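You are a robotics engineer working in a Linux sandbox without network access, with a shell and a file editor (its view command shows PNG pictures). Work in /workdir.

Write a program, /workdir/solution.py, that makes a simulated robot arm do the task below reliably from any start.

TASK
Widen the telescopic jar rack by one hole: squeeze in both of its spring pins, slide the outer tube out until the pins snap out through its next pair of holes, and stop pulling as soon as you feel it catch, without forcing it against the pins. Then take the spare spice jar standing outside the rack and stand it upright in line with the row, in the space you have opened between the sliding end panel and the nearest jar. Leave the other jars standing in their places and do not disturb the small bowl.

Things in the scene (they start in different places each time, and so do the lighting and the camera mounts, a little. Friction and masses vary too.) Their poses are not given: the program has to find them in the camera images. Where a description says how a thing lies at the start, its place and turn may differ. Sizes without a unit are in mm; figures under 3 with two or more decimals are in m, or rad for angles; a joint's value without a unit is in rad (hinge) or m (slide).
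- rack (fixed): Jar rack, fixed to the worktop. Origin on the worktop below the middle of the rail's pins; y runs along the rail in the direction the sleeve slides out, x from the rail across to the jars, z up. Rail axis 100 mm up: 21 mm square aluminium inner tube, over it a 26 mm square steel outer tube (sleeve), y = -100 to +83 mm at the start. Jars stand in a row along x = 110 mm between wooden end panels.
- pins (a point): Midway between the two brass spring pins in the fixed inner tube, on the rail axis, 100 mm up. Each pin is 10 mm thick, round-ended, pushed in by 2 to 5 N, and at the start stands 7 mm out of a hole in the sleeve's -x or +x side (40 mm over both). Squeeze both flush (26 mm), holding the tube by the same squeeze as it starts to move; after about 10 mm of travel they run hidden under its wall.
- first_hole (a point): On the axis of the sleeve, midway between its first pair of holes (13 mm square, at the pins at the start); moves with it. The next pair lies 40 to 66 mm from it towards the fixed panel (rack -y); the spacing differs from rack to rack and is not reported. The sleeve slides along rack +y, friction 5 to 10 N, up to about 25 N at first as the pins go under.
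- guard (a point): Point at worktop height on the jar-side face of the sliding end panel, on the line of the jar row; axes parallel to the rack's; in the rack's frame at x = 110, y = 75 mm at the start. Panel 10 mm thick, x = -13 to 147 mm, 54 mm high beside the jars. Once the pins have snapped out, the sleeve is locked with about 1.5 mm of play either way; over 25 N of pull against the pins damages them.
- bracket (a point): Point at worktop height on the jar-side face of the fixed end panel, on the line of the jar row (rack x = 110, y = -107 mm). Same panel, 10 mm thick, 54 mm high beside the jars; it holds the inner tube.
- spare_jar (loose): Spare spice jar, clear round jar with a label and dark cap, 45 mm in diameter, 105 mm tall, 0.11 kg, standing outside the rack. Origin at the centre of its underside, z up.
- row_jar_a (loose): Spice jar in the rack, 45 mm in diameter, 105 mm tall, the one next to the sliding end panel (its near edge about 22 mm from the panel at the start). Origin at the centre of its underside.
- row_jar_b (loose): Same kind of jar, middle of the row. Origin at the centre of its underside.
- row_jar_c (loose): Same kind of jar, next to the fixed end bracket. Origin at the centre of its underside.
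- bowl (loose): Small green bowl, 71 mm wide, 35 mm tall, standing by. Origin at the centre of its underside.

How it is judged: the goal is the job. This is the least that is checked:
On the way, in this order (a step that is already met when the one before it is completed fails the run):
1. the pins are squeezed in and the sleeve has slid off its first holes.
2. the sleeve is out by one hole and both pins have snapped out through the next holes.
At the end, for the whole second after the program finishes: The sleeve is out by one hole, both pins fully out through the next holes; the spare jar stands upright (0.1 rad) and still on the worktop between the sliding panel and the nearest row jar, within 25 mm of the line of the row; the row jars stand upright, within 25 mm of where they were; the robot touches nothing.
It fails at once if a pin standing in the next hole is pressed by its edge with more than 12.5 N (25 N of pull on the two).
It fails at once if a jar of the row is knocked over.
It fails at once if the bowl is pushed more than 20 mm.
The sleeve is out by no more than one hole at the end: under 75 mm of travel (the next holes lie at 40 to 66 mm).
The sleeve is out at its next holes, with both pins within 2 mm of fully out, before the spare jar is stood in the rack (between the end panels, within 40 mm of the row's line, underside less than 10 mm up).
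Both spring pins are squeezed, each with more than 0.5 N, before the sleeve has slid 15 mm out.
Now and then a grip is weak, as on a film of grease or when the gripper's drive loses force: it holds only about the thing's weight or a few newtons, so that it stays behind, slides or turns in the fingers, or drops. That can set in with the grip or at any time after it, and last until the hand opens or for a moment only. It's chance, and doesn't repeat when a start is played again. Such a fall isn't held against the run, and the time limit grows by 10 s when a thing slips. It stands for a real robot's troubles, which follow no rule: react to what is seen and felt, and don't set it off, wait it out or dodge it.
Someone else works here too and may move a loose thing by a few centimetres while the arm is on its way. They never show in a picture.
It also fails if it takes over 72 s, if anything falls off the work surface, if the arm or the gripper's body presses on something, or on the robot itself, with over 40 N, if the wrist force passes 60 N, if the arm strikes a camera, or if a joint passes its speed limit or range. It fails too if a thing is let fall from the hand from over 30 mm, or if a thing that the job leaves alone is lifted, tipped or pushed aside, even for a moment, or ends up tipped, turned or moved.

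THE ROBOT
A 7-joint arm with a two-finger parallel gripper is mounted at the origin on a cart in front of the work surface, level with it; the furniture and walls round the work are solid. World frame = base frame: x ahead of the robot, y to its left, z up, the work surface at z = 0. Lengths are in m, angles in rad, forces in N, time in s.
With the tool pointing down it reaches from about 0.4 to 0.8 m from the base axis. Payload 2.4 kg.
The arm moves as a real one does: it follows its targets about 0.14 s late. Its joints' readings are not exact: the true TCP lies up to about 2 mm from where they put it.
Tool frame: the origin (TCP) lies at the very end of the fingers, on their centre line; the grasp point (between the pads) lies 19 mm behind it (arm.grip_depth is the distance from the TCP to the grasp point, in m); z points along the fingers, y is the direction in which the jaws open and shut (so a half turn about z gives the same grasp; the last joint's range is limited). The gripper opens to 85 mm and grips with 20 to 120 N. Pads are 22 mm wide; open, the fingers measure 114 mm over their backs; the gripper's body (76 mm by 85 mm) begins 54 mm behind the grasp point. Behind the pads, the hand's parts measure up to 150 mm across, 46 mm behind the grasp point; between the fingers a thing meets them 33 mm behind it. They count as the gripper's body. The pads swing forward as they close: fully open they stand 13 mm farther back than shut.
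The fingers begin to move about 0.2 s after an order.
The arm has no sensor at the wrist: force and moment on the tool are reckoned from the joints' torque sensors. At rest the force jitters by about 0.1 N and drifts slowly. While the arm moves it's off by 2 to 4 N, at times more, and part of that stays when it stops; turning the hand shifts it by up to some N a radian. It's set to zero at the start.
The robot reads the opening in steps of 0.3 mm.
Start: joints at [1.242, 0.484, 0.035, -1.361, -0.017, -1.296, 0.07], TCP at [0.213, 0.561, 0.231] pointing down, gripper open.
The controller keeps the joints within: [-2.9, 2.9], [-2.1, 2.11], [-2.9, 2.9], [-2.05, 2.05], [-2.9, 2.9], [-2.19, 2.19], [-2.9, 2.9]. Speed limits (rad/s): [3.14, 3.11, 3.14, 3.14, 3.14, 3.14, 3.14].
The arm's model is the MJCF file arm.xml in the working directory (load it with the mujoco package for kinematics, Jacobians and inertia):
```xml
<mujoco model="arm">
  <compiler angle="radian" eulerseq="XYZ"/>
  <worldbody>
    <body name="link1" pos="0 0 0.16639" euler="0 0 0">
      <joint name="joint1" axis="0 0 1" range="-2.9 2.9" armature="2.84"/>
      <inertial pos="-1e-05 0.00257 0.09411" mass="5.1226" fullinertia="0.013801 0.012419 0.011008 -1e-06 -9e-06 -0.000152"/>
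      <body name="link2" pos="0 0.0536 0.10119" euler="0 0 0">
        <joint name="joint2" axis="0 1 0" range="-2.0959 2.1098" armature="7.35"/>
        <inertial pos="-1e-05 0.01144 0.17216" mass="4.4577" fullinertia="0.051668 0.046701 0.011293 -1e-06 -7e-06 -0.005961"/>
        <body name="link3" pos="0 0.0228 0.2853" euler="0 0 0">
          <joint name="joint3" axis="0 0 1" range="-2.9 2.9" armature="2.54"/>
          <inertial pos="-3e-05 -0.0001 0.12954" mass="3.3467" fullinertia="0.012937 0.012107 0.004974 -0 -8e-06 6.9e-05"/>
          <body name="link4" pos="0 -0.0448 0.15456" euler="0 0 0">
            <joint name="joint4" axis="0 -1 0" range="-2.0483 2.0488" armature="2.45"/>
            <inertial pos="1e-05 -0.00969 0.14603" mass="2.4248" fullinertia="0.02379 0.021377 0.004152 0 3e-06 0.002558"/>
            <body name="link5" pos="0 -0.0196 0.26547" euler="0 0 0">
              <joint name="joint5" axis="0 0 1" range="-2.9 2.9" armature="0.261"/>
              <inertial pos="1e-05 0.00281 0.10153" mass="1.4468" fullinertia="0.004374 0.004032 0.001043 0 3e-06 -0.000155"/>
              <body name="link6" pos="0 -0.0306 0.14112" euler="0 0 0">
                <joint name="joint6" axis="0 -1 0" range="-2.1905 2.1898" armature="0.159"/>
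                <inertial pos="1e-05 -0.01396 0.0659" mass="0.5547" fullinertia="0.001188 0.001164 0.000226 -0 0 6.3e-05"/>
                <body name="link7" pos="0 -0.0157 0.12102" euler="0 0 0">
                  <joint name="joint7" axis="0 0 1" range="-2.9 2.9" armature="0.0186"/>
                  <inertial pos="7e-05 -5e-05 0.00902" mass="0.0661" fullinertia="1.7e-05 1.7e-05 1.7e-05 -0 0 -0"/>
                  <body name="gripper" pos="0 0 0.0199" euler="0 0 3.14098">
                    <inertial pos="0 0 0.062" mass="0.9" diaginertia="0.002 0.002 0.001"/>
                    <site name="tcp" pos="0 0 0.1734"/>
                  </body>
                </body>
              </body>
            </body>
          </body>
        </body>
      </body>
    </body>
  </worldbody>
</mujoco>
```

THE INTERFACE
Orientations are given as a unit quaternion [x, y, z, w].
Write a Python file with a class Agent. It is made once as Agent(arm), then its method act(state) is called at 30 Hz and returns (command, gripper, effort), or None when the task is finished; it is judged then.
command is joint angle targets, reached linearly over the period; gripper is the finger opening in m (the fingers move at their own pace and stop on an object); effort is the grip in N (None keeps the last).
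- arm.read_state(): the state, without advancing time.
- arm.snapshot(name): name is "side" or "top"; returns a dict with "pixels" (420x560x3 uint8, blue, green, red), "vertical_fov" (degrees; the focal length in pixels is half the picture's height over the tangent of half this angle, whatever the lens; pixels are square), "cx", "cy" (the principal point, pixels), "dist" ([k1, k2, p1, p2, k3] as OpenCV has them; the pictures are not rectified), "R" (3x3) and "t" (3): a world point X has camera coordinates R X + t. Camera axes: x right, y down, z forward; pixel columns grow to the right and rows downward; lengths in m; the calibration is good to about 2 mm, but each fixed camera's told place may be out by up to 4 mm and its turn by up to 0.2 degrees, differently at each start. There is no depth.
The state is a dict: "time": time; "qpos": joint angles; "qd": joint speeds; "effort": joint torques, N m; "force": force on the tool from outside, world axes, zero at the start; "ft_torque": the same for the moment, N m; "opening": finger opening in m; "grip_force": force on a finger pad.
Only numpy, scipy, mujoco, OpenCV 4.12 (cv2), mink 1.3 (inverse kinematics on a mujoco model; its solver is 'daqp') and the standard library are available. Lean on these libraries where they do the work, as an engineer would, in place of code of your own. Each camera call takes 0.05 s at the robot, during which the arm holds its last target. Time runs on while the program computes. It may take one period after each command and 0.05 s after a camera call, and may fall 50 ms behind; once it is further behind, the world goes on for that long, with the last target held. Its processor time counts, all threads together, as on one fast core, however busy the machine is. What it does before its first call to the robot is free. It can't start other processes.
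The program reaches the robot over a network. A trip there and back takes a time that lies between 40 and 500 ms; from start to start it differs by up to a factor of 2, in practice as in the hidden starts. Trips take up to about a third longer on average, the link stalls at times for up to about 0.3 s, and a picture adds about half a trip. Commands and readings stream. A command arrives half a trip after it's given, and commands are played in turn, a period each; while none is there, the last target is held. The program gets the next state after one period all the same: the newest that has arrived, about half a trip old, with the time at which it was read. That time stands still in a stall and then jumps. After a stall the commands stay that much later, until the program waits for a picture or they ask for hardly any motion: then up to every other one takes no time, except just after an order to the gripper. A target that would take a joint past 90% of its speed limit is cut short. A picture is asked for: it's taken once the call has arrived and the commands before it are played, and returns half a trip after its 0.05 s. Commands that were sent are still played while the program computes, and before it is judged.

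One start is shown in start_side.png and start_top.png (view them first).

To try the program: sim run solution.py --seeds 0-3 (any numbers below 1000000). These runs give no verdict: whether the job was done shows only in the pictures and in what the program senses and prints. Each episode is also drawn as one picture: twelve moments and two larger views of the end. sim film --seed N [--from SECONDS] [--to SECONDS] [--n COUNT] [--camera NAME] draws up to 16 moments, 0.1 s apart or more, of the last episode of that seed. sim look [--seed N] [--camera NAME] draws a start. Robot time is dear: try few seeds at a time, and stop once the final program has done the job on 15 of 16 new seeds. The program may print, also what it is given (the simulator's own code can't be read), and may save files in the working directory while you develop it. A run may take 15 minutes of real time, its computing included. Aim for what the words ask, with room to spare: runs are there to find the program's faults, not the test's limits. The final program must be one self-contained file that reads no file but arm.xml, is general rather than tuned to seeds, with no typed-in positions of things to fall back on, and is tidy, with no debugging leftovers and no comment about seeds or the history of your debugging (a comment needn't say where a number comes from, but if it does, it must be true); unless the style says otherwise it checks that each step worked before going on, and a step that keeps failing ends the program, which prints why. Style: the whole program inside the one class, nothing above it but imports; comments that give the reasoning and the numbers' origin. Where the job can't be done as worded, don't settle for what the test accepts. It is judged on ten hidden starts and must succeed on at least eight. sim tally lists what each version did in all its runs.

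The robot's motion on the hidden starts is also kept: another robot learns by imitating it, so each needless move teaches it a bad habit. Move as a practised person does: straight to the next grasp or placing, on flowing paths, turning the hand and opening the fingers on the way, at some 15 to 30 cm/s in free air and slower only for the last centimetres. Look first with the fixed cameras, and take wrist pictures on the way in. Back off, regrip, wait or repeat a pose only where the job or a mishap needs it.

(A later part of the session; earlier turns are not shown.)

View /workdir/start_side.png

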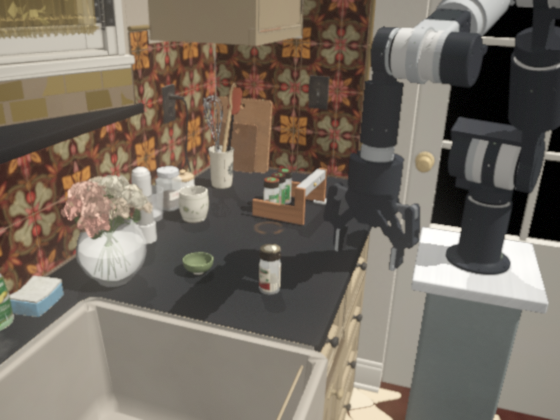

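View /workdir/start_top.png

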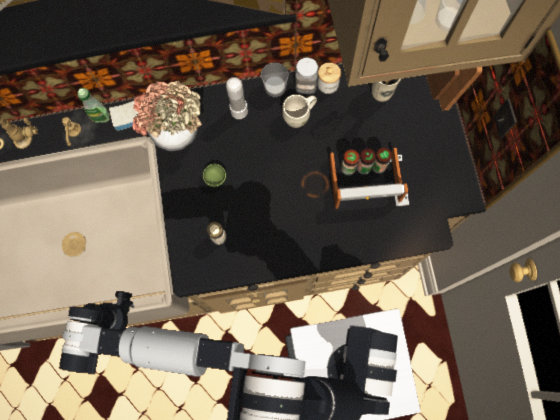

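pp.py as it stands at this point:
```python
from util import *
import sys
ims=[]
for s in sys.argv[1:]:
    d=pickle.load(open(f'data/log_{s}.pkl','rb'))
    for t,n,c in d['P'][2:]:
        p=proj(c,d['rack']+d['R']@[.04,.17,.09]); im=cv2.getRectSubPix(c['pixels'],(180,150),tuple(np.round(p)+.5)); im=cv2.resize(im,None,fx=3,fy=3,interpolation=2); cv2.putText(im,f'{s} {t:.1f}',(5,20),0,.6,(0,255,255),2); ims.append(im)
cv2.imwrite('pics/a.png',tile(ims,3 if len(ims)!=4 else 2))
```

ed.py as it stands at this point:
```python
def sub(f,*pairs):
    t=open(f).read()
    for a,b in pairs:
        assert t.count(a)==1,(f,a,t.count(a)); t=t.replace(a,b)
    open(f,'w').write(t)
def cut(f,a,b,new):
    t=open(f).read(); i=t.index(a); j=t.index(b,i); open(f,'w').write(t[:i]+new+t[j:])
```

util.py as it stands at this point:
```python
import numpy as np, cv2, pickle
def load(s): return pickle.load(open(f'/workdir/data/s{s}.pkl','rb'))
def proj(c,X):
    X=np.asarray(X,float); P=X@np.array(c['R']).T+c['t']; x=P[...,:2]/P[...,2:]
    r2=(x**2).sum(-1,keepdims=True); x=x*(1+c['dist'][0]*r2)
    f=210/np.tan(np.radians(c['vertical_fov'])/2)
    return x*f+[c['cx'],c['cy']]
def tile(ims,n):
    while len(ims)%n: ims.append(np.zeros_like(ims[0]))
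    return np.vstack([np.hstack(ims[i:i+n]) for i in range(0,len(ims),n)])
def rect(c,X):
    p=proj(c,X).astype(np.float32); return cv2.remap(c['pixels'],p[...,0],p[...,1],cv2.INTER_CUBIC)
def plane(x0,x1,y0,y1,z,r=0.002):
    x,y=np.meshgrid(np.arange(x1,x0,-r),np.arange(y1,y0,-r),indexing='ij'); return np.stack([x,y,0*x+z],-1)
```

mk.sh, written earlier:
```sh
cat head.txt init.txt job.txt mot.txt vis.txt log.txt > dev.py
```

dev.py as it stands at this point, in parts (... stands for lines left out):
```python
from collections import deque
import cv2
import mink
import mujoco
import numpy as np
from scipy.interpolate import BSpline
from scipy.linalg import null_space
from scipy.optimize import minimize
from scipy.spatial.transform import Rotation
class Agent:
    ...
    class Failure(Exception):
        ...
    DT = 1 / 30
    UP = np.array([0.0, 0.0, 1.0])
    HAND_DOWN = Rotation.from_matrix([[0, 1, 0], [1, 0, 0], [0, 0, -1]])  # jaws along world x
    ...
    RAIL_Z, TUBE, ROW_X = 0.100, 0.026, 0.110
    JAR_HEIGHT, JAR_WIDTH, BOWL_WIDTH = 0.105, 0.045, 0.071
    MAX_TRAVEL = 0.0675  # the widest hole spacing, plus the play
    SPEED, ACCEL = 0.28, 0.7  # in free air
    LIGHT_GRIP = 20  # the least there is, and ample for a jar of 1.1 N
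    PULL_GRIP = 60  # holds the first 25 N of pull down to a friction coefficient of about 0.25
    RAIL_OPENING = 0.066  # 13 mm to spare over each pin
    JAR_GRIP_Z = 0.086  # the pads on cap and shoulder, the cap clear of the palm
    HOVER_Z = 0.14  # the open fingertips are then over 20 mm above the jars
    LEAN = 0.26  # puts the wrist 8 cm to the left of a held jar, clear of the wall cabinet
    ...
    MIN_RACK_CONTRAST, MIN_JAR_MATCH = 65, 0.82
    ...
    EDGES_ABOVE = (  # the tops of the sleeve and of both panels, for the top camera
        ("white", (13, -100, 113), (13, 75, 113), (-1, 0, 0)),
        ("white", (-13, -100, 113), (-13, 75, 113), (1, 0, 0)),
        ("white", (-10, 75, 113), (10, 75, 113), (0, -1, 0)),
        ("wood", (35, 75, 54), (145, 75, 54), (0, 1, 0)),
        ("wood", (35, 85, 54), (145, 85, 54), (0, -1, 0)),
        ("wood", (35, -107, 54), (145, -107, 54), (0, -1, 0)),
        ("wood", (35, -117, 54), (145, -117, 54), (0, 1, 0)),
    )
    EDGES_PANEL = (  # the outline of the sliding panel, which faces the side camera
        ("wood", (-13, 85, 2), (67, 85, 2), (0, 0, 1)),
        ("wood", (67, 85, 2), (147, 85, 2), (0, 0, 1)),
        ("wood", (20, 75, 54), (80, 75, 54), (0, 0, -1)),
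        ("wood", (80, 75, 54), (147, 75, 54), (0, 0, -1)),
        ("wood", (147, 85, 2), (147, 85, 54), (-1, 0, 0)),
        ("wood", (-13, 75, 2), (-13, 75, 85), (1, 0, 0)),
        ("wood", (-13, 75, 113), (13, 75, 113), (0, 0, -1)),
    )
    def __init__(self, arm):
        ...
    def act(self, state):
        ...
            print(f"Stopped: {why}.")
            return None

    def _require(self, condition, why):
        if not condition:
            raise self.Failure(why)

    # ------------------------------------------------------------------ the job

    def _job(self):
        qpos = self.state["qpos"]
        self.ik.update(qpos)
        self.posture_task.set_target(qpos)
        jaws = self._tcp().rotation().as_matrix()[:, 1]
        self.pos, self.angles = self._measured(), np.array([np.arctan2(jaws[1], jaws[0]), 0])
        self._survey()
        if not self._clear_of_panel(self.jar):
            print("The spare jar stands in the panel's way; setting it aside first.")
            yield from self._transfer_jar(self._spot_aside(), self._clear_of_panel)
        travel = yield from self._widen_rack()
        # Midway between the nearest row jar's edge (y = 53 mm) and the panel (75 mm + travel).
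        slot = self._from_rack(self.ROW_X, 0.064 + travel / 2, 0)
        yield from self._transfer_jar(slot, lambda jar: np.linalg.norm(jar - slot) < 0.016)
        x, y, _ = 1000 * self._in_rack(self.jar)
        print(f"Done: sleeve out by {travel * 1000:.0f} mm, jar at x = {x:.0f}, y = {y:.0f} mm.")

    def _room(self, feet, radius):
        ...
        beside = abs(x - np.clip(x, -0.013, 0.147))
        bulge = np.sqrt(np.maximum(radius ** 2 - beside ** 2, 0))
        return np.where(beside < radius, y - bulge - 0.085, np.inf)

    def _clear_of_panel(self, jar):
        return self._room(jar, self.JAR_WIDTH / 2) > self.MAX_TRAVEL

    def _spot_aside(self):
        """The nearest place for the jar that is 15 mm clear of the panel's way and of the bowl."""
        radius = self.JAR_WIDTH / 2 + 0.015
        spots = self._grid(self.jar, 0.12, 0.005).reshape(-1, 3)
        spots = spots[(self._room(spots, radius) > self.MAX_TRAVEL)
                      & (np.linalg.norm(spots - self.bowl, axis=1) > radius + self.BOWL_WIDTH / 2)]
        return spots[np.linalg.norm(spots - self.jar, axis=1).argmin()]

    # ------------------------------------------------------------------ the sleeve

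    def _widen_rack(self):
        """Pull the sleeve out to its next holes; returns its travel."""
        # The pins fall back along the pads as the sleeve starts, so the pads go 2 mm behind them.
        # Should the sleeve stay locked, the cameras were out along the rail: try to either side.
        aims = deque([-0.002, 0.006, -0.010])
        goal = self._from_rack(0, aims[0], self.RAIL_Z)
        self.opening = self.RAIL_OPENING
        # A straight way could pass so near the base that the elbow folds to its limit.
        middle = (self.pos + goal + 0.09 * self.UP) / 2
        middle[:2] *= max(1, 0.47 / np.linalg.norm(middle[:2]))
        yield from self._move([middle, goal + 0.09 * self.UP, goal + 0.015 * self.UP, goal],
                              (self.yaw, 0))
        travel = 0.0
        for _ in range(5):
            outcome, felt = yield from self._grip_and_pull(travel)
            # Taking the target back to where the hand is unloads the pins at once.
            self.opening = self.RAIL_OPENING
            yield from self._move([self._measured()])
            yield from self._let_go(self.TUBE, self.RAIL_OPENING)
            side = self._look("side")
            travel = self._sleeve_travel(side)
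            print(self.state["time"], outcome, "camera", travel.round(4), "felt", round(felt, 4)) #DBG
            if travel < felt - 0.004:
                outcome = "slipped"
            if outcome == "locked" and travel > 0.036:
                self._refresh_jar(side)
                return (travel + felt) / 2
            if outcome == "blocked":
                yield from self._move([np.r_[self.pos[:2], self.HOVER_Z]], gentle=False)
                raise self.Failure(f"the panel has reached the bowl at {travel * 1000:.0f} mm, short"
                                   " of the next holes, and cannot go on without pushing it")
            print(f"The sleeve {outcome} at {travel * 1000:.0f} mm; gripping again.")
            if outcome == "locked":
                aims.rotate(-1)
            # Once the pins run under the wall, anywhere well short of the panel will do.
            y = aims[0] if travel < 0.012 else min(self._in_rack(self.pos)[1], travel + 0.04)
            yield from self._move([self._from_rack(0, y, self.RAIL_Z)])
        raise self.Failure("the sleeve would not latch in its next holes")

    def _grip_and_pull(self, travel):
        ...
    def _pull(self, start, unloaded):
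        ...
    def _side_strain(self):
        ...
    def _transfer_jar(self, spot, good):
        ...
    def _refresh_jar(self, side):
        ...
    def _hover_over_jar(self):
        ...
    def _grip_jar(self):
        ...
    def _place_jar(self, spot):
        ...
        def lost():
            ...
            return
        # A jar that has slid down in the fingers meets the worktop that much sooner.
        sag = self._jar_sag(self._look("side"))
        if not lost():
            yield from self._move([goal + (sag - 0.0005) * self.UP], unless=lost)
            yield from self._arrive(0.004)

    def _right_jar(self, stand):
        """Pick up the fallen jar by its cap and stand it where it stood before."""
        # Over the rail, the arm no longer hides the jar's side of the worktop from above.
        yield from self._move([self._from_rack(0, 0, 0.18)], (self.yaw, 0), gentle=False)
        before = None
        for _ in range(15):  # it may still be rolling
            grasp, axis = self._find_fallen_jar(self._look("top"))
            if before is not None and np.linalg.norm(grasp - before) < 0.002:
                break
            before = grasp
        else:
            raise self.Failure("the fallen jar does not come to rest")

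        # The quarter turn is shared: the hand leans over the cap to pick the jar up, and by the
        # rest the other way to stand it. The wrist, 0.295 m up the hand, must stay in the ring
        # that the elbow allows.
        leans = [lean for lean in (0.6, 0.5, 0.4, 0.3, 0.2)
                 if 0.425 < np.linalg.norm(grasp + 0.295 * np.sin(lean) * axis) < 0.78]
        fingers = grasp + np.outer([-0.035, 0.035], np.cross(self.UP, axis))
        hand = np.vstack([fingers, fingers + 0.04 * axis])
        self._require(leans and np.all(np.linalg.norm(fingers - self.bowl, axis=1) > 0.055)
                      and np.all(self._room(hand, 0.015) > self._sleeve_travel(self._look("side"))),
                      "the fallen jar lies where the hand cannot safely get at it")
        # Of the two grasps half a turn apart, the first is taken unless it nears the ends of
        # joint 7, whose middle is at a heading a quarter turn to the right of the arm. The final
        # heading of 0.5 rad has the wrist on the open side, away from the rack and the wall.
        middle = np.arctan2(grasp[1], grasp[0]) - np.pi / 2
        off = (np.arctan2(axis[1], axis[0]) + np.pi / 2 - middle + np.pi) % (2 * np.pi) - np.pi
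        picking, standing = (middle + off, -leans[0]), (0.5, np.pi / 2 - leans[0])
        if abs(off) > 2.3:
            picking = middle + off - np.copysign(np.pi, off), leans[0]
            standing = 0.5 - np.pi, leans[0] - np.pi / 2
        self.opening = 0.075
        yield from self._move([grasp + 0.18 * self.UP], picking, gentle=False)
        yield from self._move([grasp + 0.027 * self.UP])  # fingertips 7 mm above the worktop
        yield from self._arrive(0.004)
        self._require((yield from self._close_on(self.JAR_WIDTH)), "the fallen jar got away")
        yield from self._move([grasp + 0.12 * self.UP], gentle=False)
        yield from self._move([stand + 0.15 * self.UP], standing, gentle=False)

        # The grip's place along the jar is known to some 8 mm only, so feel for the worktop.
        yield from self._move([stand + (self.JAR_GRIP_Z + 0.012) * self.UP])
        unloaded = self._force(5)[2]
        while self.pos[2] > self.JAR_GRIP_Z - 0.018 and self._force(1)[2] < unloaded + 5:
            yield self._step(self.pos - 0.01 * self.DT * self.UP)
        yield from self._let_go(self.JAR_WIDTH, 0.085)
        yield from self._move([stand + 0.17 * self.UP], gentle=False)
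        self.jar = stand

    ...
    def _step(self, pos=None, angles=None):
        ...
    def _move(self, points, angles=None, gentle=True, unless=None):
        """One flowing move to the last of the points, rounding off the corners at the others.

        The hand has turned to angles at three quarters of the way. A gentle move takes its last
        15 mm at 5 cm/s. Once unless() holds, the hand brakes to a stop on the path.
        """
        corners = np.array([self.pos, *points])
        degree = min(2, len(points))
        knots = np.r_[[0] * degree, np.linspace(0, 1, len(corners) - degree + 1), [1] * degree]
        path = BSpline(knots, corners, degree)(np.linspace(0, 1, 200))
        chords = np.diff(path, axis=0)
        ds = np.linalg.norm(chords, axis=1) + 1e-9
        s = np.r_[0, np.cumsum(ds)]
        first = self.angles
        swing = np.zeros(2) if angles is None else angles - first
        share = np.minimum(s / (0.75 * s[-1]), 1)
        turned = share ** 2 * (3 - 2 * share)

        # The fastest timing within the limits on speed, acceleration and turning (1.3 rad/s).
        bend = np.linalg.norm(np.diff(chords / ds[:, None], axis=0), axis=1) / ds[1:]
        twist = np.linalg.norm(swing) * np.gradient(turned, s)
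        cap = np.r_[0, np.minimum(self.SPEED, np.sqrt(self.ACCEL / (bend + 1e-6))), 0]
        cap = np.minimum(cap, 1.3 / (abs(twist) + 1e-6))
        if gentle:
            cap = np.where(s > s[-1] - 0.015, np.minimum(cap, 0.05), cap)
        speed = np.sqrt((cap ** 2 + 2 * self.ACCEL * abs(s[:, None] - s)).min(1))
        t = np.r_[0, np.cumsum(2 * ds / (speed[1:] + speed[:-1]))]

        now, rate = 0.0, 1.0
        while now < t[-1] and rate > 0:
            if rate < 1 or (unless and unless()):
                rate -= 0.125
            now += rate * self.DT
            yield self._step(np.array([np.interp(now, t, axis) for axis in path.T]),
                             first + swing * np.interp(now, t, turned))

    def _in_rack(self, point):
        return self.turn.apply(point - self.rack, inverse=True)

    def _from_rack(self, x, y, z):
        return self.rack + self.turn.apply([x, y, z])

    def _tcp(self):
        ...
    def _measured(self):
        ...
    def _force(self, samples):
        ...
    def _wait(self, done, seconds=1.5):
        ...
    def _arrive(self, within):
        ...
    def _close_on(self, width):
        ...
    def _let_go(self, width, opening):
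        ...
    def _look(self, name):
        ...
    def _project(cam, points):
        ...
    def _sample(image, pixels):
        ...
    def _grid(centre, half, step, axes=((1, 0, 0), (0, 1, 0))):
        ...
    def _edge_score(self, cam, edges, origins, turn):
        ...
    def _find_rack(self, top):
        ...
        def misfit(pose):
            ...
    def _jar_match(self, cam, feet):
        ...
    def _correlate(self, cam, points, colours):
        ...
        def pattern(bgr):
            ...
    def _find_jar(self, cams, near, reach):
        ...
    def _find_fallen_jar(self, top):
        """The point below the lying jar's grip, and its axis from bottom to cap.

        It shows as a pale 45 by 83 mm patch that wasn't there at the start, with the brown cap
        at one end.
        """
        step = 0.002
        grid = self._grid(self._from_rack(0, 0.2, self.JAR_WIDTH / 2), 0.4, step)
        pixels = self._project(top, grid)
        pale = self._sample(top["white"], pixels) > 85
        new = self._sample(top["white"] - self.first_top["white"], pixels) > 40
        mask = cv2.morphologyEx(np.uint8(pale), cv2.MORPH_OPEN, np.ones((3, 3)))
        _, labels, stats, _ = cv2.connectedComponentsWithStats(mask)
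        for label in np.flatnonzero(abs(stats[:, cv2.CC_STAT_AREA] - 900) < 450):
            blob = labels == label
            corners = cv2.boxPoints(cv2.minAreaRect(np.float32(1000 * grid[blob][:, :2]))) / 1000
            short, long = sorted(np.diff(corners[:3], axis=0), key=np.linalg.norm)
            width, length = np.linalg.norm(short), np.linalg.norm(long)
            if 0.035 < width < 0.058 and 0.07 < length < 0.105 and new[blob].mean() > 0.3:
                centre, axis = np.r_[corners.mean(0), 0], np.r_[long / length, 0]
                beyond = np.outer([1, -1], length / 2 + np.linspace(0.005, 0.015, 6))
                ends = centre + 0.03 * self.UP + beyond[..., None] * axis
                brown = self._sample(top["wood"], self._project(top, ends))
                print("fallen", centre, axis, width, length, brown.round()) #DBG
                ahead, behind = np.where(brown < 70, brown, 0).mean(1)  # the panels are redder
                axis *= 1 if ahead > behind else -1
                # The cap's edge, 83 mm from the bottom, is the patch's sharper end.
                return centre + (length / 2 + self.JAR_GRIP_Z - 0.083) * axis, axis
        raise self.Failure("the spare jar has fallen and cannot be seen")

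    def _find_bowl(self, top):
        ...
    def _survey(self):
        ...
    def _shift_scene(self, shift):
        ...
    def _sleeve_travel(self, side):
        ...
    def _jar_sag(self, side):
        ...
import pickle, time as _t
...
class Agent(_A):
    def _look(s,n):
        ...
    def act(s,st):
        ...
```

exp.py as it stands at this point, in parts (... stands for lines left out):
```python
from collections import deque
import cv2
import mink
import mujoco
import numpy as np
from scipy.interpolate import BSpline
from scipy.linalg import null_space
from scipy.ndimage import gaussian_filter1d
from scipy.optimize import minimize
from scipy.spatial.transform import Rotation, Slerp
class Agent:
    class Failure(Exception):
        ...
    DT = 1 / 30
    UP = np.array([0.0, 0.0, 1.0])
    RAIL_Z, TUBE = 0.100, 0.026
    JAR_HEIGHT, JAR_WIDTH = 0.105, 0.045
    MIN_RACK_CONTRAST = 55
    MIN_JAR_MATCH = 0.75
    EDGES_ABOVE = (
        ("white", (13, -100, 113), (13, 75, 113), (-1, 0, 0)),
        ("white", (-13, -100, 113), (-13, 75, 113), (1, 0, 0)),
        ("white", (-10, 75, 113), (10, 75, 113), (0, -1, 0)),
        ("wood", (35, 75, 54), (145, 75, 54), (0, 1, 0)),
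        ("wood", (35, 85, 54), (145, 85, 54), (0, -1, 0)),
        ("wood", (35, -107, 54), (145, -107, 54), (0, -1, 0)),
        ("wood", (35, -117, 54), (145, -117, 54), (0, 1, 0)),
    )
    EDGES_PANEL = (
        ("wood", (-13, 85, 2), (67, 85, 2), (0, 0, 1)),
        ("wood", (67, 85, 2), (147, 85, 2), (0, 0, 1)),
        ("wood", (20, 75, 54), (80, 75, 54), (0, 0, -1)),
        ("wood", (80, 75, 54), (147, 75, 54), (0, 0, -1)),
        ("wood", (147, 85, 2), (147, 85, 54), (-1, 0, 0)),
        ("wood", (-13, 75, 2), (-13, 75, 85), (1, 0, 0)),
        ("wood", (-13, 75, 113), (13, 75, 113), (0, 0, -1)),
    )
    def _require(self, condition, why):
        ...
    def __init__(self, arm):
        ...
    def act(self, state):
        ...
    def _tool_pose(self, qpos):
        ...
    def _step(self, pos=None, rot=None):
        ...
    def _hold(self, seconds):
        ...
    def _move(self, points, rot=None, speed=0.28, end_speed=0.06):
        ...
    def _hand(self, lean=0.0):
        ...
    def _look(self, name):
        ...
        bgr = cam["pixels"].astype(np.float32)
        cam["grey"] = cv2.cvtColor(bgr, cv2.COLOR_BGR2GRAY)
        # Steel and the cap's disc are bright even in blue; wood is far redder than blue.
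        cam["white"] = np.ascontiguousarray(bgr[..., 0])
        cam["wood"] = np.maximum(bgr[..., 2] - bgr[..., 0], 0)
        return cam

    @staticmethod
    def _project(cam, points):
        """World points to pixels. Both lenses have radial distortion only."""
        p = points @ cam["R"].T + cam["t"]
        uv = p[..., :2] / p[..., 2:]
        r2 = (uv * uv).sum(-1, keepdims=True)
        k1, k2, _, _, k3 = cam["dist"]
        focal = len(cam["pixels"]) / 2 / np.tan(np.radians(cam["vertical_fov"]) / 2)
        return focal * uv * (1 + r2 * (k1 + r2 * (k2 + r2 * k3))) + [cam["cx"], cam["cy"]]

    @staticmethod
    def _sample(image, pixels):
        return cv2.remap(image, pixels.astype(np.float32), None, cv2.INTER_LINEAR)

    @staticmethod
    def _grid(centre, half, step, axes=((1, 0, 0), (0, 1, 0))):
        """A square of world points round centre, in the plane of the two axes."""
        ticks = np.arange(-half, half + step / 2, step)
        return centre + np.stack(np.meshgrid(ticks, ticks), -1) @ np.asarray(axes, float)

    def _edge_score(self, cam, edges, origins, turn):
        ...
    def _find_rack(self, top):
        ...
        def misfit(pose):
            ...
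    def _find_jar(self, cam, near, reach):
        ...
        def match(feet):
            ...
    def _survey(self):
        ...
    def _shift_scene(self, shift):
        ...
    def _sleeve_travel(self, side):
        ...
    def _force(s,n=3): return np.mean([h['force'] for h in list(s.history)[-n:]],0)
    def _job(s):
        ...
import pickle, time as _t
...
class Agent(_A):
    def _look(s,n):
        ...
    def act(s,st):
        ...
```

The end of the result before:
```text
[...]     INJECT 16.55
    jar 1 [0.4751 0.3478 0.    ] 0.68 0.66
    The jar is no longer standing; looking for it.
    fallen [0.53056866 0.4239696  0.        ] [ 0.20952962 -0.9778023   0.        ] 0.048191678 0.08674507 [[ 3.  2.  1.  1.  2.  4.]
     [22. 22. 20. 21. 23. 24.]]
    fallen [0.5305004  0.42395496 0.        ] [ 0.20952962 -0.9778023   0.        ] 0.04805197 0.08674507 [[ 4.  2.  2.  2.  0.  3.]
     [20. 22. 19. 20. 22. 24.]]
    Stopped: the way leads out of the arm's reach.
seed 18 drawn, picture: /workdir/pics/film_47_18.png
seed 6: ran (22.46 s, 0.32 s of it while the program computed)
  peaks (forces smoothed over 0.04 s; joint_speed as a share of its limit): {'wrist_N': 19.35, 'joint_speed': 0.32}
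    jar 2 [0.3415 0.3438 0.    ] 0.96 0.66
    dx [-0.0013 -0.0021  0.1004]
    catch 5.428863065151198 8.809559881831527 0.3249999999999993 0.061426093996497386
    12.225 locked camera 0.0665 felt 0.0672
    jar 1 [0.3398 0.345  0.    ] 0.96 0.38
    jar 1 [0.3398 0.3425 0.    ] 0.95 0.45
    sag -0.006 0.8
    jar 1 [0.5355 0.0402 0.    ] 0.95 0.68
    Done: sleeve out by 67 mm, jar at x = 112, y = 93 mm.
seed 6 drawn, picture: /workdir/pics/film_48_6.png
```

```bash
cd /workdir; python pp.py i23 i18; python - <<'E'
import pickle,numpy as np
np.set_printoptions(precision=2,suppress=True)
for s in ('i26','i18'):
    L=pickle.load(open(f'data/log_{s}.pkl','rb'))['L']
    for l in L[-40::6]+L[-2:]: print(s,l['cmd'],l['qc'])
E
```

View /workdir/pics/a.png

```text
i26 [ 0.43 -0.05  0.18] [-0.06  0.19  0.04 -1.95 -0.01 -1.   -1.67]
i26 [ 0.42 -0.08  0.18] [-0.14  0.18  0.04 -1.97 -0.01 -0.99 -1.75]
i26 [ 0.41 -0.08  0.18] [-0.15  0.18  0.04 -1.98 -0.01 -0.99 -1.76]
i26 [ 0.41 -0.07  0.18] [-0.11  0.17  0.04 -1.99 -0.   -0.98 -1.71]
i26 [ 0.4  -0.02  0.18] [-0.04  0.14  0.03 -2.02  0.06 -0.98 -1.51]
i26 [0.4  0.01 0.18] [ 0.2   0.14 -0.19 -2.02  0.19 -0.94 -1.3 ]
i26 [0.39 0.04 0.18] [ 0.59  0.18 -0.55 -2.02  0.33 -0.87 -1.11]
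i26 [0.39 0.05 0.18] [ 0.76  0.21 -0.7  -2.02  0.41 -0.84 -1.06]
i26 [0.39 0.06 0.18] [ 0.85  0.23 -0.79 -2.02  0.45 -0.83 -1.04]
i18 [0.52 0.44 0.13] [ 0.77  0.76  0.04 -1.24 -0.11 -1.14  1.48]
i18 [0.52 0.44 0.13] [ 0.72  0.77  0.04 -1.2   0.01 -1.19  1.15]
i18 [0.52 0.44 0.13] [ 0.68  0.82  0.04 -1.1   0.09 -1.31  0.85]
i18 [0.52 0.43 0.13] [ 0.67  0.9   0.04 -0.97  0.12 -1.48  0.6 ]
i18 [0.52 0.43 0.13] [ 0.67  1.    0.04 -0.79  0.11 -1.68  0.39]
i18 [0.52 0.42 0.13] [ 0.7   1.12  0.04 -0.6   0.05 -1.89  0.18]
i18 [0.51 0.42 0.13] [ 0.74  1.25  0.04 -0.38 -0.05 -2.09 -0.03]
i18 [0.51 0.42 0.13] [ 0.75  1.3   0.04 -0.3  -0.1  -2.15 -0.11]
i18 [0.51 0.42 0.13] [ 0.71  1.25  0.31 -0.37 -0.35 -2.16 -0.09]
```

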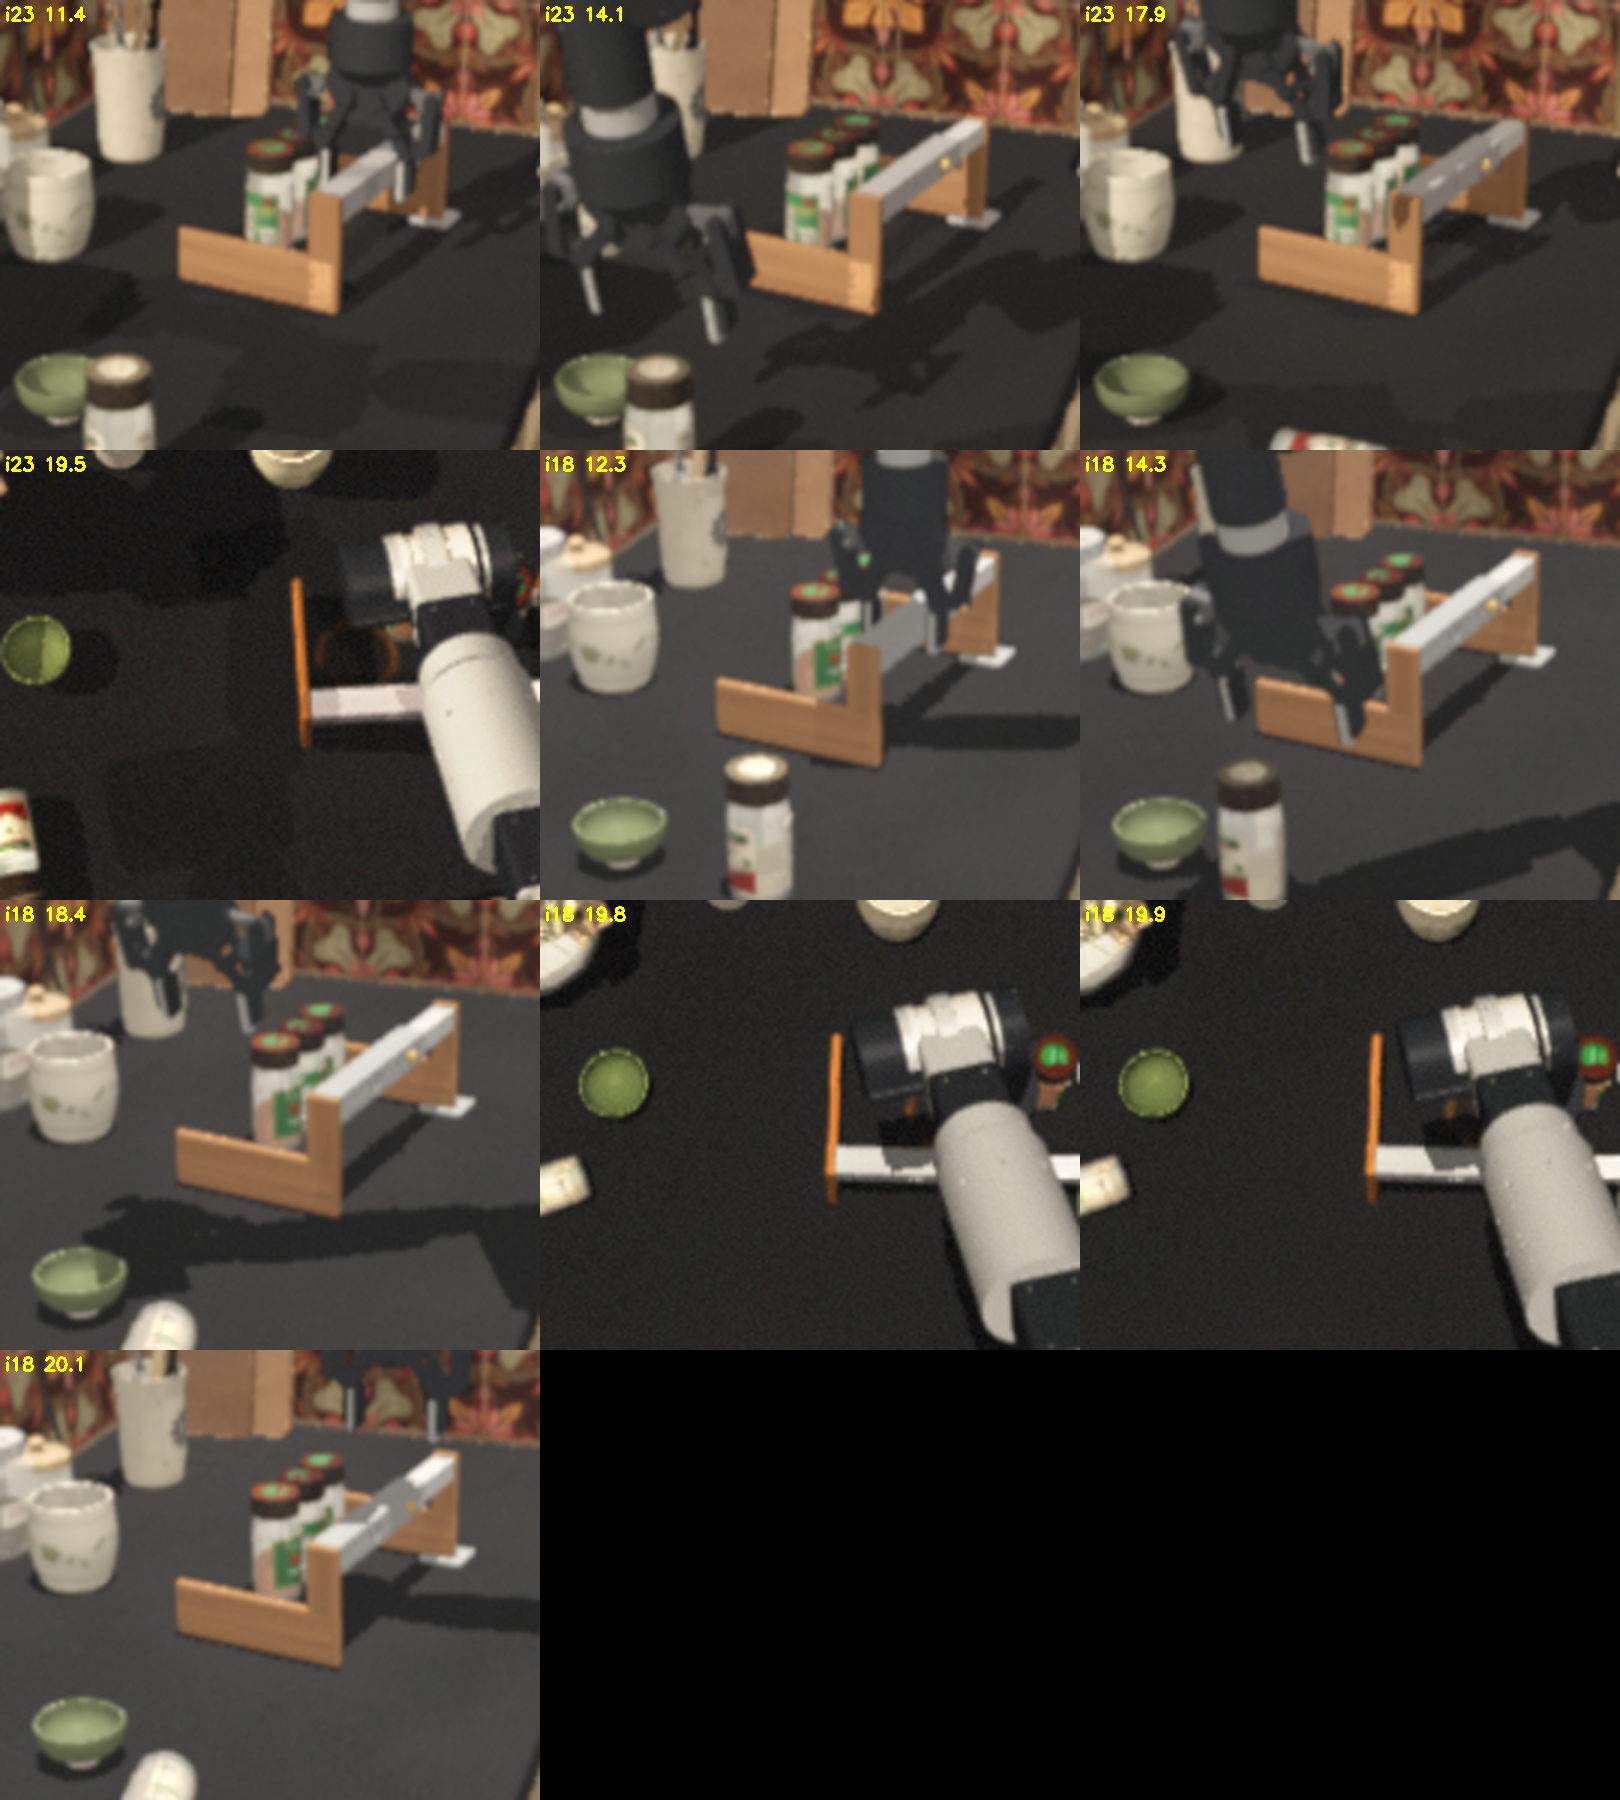

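```bash
cd /workdir; python - <<'E'
from ed import *
cut('job.txt','        # A straight way could pass','        travel = 0.0','''        yield from self._move([goal + z * self.UP for z in (0.09, 0.015, 0)], (self.yaw, 0))
''')
sub('mot.txt',('''        corners = np.array([self.pos, *points])
        degree = min(2, len(points))
''','''        corners = [self.pos]
        for point in points:
            # Bow round the base where a straight stretch would fold the elbow to its limit.
            middle = (corners[-1] + point) / 2
            radius = np.linalg.norm(middle[:2])
            if np.linalg.norm((point - middle)[:2]) > 0.08 and radius < 0.47:
                corners.append(np.r_[middle[:2] * 0.47 / radius, middle[2]])
            corners.append(point)
        degree = min(2, len(corners) - 1)
'''))
sub('vis.txt',('''        pale = self._sample(top["white"], pixels) > 85
''','''        pale = self._sample(top["pixels"], pixels).max(-1) > 105  # the label's red counts too
'''))
cut('job.txt','        # Of the two grasps half','        # The grip\'s place along','''        # It is stood on free worktop near its old place, 0.5 m out where the arm is most supple.
        spots = self._free_spots(old_place, 0.05)
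        spots = spots[spots[:, 0] >= min(old_place[0], self.rack[0])]
        stand = spots[np.argmin(abs(np.linalg.norm(spots, axis=1) - 0.5)
                                + 0.5 * np.linalg.norm(spots - old_place, axis=1))]
        # Of the two grasps half a turn apart, the first is taken unless it nears the ends of
        # joint 7, whose middle is at a heading a quarter turn to the right of the arm. Either way
        # the wrist ends up to the left of the jar, away from the rack.
        middle = self._bearing(grasp) - np.pi / 2
        off = (self._bearing(axis) + np.pi / 2 - middle + np.pi) % (2 * np.pi) - np.pi
        picking, standing = (middle + off, -leans[0]), (self._bearing(stand), np.pi / 2 - leans[0])
        if abs(off) > 2.3:
            picking = picking[0] - np.copysign(np.pi, off), -picking[1]
            standing = standing[0] - np.pi, -standing[1]

        # The heading changes only while the hand is upright, or the wrist would swing wide.
        self.opening = 0.075
        yield from self._move([grasp + 0.18 * self.UP], (picking[0], 0), gentle=False)
        yield from self._move([grasp + 0.027 * self.UP], picking)  # fingertips 7 mm off the worktop
        yield from self._arrive(0.004)
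        self._require((yield from self._close_on(self.JAR_WIDTH)), "the fallen jar got away")
        yield from self._move([grasp + 0.2 * self.UP], (picking[0], 0), gentle=False)
        yield from self._move([stand + 0.2 * self.UP], (standing[0], 0), gentle=False)
        yield from self._move([stand + (self.JAR_GRIP_Z + 0.012) * self.UP], standing)

''')
sub('job.txt',("        yield from self._move([stand + (self.JAR_GRIP_Z + 0.012) * self.UP])\n",""),
("self._move([stand + 0.17 * self.UP], gentle=False)","self._move([stand + 0.18 * self.UP], (standing[0], 0), gentle=False)"),
('''_right_jar(self, stand):
        """Pick up the fallen jar by its cap and stand it where it stood before."""''','''_right_jar(self, old_place):
        """Pick up the fallen jar by its cap and stand it on the worktop again."""'''),
("            yield from self._transfer_jar(self._spot_aside(), self._clear_of_panel)","""            spots = self._free_spots(self.jar, 0.015)
            nearest = spots[np.linalg.norm(spots - self.jar, axis=1).argmin()]
            yield from self._transfer_jar(nearest, self._clear_of_panel)"""))
cut('job.txt','    def _spot_aside','    # -------------------------------------------------------------'+'----- the sleeve','''    def _free_spots(self, near, margin):
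        """Places for the jar round near that are clear of the panel's way and of the bowl."""
        radius = self.JAR_WIDTH / 2 + margin
        spots = self._grid(near, 0.15, 0.005).reshape(-1, 3)
        return spots[(self._room(spots, radius) > self.MAX_TRAVEL)
                     & (np.linalg.norm(spots - self.bowl, axis=1) > radius + self.BOWL_WIDTH / 2)]

''')
E
sh mk.sh
cat > mc.py <<'E'
from util import *
import sys,collections
exec(open('dev.py').read())
np.set_printoptions(precision=2,suppress=True)
rng=np.random.default_rng(int(sys.argv[1])); res=collections.Counter(); vm=[]
for k in range(40):
    a=_A(type('A',(),{'grip_depth':.0187})); q=np.array([1.242,.484,.035,-1.361,-.017,-1.296,.07])
    a.ik.update(q);a.posture_task.set_target(q);a.state={'qpos':q,'opening':.0495,'grip_force':20,'force':np.zeros(3)};a.history.append(a.state);a.pos=a._measured();a.angles=np.array([-.36,0])
    a.rack=np.array([rng.choice([.412,.425,.45,.5,.56]),rng.uniform(-.15,.15),0]);a.yaw=rng.uniform(-.22,.22);a.turn=Rotation.from_euler('z',a.yaw);a.across,a.along,_=a.turn.as_matrix().T
    while 1:
        a.jar=np.array([rng.uniform(.33,.62),rng.uniform(.18,.44),0])
        if a._clear_of_panel(a.jar) and np.linalg.norm(a.jar)>.41: break
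    a.bowl=np.array([.66,.33,0]);a._look=lambda n:0;a._jar_sag=lambda s:0;a._sleeve_travel=lambda s:.05
    an=rng.uniform(0,6.28);ax=np.array([np.cos(an),np.sin(an),0]);g=a.jar+.07*ax;a._find_fallen_jar=lambda t:(g,ax)
    slot=a._from_rack(.11,.09,0)
    def main():
        G=a._from_rack(0,0,.1)
        yield from a._move([G+z*a.UP for z in(.09,.015,0)],(a.yaw,0))
        for i in range(50): yield a._step(a.pos+.001*a.along)
        yield from a._hover_over_jar(); yield from a._grip_jar(); yield from a._place_jar(slot)
    def rec():
        yield from a._move([slot+.15*a.UP]); yield from a._right_jar(a.jar); yield from a._hover_over_jar()
    for n,f in (('main',main),('rec',rec)):
        Q=[]
        try:
            for c in f(): Q.append(c[0])
            res[n]+=1
            if n=='main': vm.append(abs(np.diff(Q,axis=0)).max()*30)
        except a.Failure as e:
            res[n+str(e)]+=1
            if 'reach' in str(e): print(n,a.rack,a.jar,g,ax,a.pos,a.angles,Q[-1])
            break
print(res,np.sort(vm)[-8:])
E
for i in 1 2 3 4; do OMP_NUM_THREADS=1 python mc.py $i & done; wait
```

```text
Traceback (most recent call last):
  File "/workdir/mc.py", line 26, in <module>
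    for c in f(): Q.append(c[0])
             ~^^
  File "/workdir/mc.py", line 22, in rec
    yield from a._move([slot+.15*a.UP]); yield from a._right_jar(a.jar); yield from a._hover_over_jar()
                                         ^^^^^^^^^^^^^^^^^^^^^^^^^^^^^^
  File "<string>", line 355, in _right_jar
AttributeError: 'Agent' object has no attribute '_bearing'
Traceback (most recent call last):
  File "/workdir/mc.py", line 26, in <module>
    for c in f(): Q.append(c[0])
             ~^^
  File "/workdir/mc.py", line 22, in rec
    yield from a._move([slot+.15*a.UP]); yield from a._right_jar(a.jar); yield from a._hover_over_jar()
                                         ^^^^^^^^^^^^^^^^^^^^^^^^^^^^^^
  File "<string>", line 355, in _right_jar
AttributeError: 'Agent' object has no attribute '_bearing'
Traceback (most recent call last):
  File "/workdir/mc.py", line 26, in <module>
    for c in f(): Q.append(c[0])
             ~^^
  File "/workdir/mc.py", line 22, in rec
    yield from a._move([slot+.15*a.UP]); yield from a._right_jar(a.jar); yield from a._hover_over_jar()
                                         ^^^^^^^^^^^^^^^^^^^^^^^^^^^^^^
  File "<string>", line 355, in _right_jar
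AttributeError: 'Agent' object has no attribute '_bearing'
Traceback (most recent call last):
  File "/workdir/mc.py", line 26, in <module>
    for c in f(): Q.append(c[0])
             ~^^
  File "/workdir/mc.py", line 22, in rec
    yield from a._move([slot+.15*a.UP]); yield from a._right_jar(a.jar); yield from a._hover_over_jar()
                                         ^^^^^^^^^^^^^^^^^^^^^^^^^^^^^^
  File "<string>", line 355, in _right_jar
AttributeError: 'Agent' object has no attribute '_bearing'
```

```bash
cd /workdir; python - <<'E'
from ed import *
sub('mot.txt',("    def _in_rack(self, point):",'''    @staticmethod
    def _bearing(vector):
        return np.arctan2(vector[1], vector[0])

    def _in_rack(self, point):'''))
sub('job.txt',("np.arctan2(jaws[1], jaws[0])","self._bearing(jaws)"))
E
sh mk.sh; for i in 1 2 3 4; do OMP_NUM_THREADS=1 python mc.py $i & done; wait
```

```text
rec [ 0.56 -0.08  0.  ] [0.5 0.2 0. ] [0.43 0.23 0.  ] [-0.91  0.41  0.  ] [0.43 0.23 0.1 ] [-1.99 -0.32] [ 0.74  0.38 -0.04 -2.02 -0.39 -0.66  1.42]
rec [ 0.41 -0.01  0.  ] [0.54 0.21 0.  ] [0.49 0.25 0.  ] [-0.77  0.63  0.  ] [0.49 0.25 0.07] [-2.26 -0.43] [ 0.74  0.58  0.04 -1.92 -0.76 -0.74  2.05]
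rec [0.45 0.07 0.  ] [0.57 0.35 0.  ] [0.54 0.29 0.  ] [-0.41 -0.91  0.  ] [0.54 0.29 0.1 ] [-0.42 -0.46] [ 0.38  0.51  0.04 -1.73  0.45 -0.63 -1.07]
rec [ 0.45 -0.05  0.  ] [0.5  0.21 0.  ] [0.43 0.23 0.  ] [-0.93  0.36  0.  ] [0.43 0.23 0.11] [-1.93 -0.28] [ 0.65  0.34  0.03 -2.01 -0.34 -0.69  1.29]
rec [ 0.45 -0.04  0.  ] [0.47 0.38 0.  ] [0.4  0.38 0.  ] [-0.99 -0.1   0.  ] [0.4  0.38 0.12] [-1.47 -0.33] [ 0.89  0.41  0.03 -1.9  -0.36 -0.67  1.09]
rec [ 0.45 -0.05  0.  ] [0.53 0.33 0.  ] [0.49 0.27 0.  ] [-0.52 -0.86  0.  ] [0.49 0.27 0.1 ] [-0.54 -0.39] [ 0.42  0.42  0.04 -1.88  0.32 -0.56 -0.82]
rec [0.42 0.05 0.  ] [0.47 0.35 0.  ] [0.46 0.28 0.  ] [-0.18 -0.98  0.  ] [0.46 0.28 0.11] [-0.19 -0.41] [ 0.42  0.41  0.04 -1.87  0.45 -0.69 -1.26]
Counter({'main': 40, 'rec': 18, 'recthe fallen jar lies where the hand cannot safely get at it': 15, "recthe way leads out of the arm's reach": 7}) [1.09 1.09 1.1  1.1  1.13 1.14 1.14 1.16]
rec [ 0.56 -0.02  0.  ] [0.51 0.4  0.  ] [0.44 0.4  0.  ] [-1.    0.01  0.  ] [0.44 0.4  0.11] [-1.58 -0.37] [ 0.89  0.49  0.03 -1.81 -0.44 -0.69  1.26]
rec [ 0.56 -0.1   0.  ] [0.57 0.21 0.  ] [0.5  0.23 0.  ] [-0.95  0.31  0.  ] [0.5  0.23 0.12] [-1.88 -0.33] [ 0.57  0.42  0.03 -1.89 -0.38 -0.7   1.19]
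rec [0.45 0.04 0.  ] [0.6  0.38 0.  ] [0.54 0.34 0.  ] [-0.89 -0.45  0.  ] [0.54 0.34 0.09] [-1.1 -0.5] [ 0.64  0.51  0.03 -1.86 -0.3  -0.33  0.46]
rec [ 0.45 -0.1   0.  ] [0.49 0.43 0.  ] [0.48 0.36 0.  ] [-0.25 -0.97  0.  ] [0.48 0.36 0.1 ] [-0.25 -0.46] [ 0.53  0.49  0.04 -1.77  0.46 -0.62 -1.1 ]
Counter({'main': 40, 'rec': 20, 'recthe fallen jar lies where the hand cannot safely get at it': 16, "recthe way leads out of the arm's reach": 4}) [1.05 1.06 1.06 1.09 1.09 1.11 1.17 1.3 ]
rec [ 0.45 -0.07  0.  ] [0.47 0.36 0.  ] [0.4  0.37 0.  ] [-0.99  0.15  0.  ] [0.4  0.37 0.12] [-1.72 -0.33] [ 0.9   0.42  0.03 -1.88 -0.4  -0.74  1.37]
rec [ 0.45 -0.08  0.  ] [0.55 0.23 0.  ] [0.49 0.25 0.  ] [-0.97  0.25  0.  ] [0.49 0.25 0.12] [-1.82 -0.33] [ 0.62  0.4   0.03 -1.91 -0.38 -0.68  1.18]
rec [ 0.56 -0.04  0.  ] [0.61 0.29 0.  ] [0.54 0.29 0.  ] [-1.  0.  0.] [0.54 0.29 0.11] [-1.57 -0.37] [ 0.61  0.5   0.03 -1.78 -0.36 -0.63  0.91]
rec [ 0.41 -0.04  0.  ] [0.43 0.34 0.  ] [0.36 0.32 0.  ] [-0.91 -0.41  0.  ] [0.36 0.32 0.1 ] [-1.14 -0.16] [ 0.79  0.34  0.03 -2.02 -0.11 -0.66  0.48]
rec [ 0.56 -0.08  0.  ] [0.48 0.42 0.  ] [0.45 0.35 0.  ] [-0.32 -0.95  0.  ] [0.45 0.35 0.11] [-0.32 -0.41] [ 0.57  0.44  0.04 -1.84  0.37 -0.6  -0.92]
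rec [ 0.5  -0.07  0.  ] [0.51 0.23 0.  ] [0.49 0.16 0.  ] [-0.28 -0.96  0.  ] [0.49 0.16 0.11] [-0.28 -0.41] [ 0.16  0.4   0.04 -1.89  0.48 -0.74 -1.43]
Counter({'main': 40, 'rec': 21, 'recthe fallen jar lies where the hand cannot safely get at it': 13, "recthe way leads out of the arm's reach": 6}) [1.06 1.06 1.07 1.12 1.12 1.12 1.14 1.41]
rec [0.56 0.   0.  ] [0.51 0.38 0.  ] [0.46 0.34 0.  ] [-0.76 -0.65  0.  ] [0.46 0.34 0.08] [-0.86 -0.47] [ 0.68  0.42  0.01 -2.02  0.01 -0.27 -0.03]
rec [0.56 0.11 0.  ] [0.41 0.4  0.  ] [0.34 0.39 0.  ] [-1.   -0.06  0.  ] [0.34 0.39 0.11] [-1.51 -0.31] [ 1.02  0.37  0.03 -1.97 -0.37 -0.69  1.27]
rec [0.5 0.  0. ] [0.42 0.38 0.  ] [0.35 0.37 0.  ] [-0.99 -0.16  0.  ] [0.35 0.37 0.09] [-1.41 -0.27] [ 0.99  0.39 -0.01 -2.02 -0.32 -0.59  1.08]
rec [ 0.5  -0.09  0.  ] [0.55 0.27 0.  ] [0.51 0.22 0.  ] [-0.63 -0.78  0.  ] [0.51 0.22 0.1 ] [-0.68 -0.39] [ 0.35  0.4   0.04 -1.92  0.3  -0.54 -0.75]
rec [ 0.45 -0.03  0.  ] [0.51 0.4  0.  ] [0.5  0.33 0.  ] [-0.11 -0.99  0.  ] [0.5  0.33 0.09] [-0.11 -0.5 ] [ 0.42  0.53  0.04 -1.73  0.58 -0.71 -1.41]
Counter({'main': 40, 'rec': 23, 'recthe fallen jar lies where the hand cannot safely get at it': 12, "recthe way leads out of the arm's reach": 5}) [1.07 1.07 1.07 1.1  1.11 1.17 1.19 1.2 ]
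```

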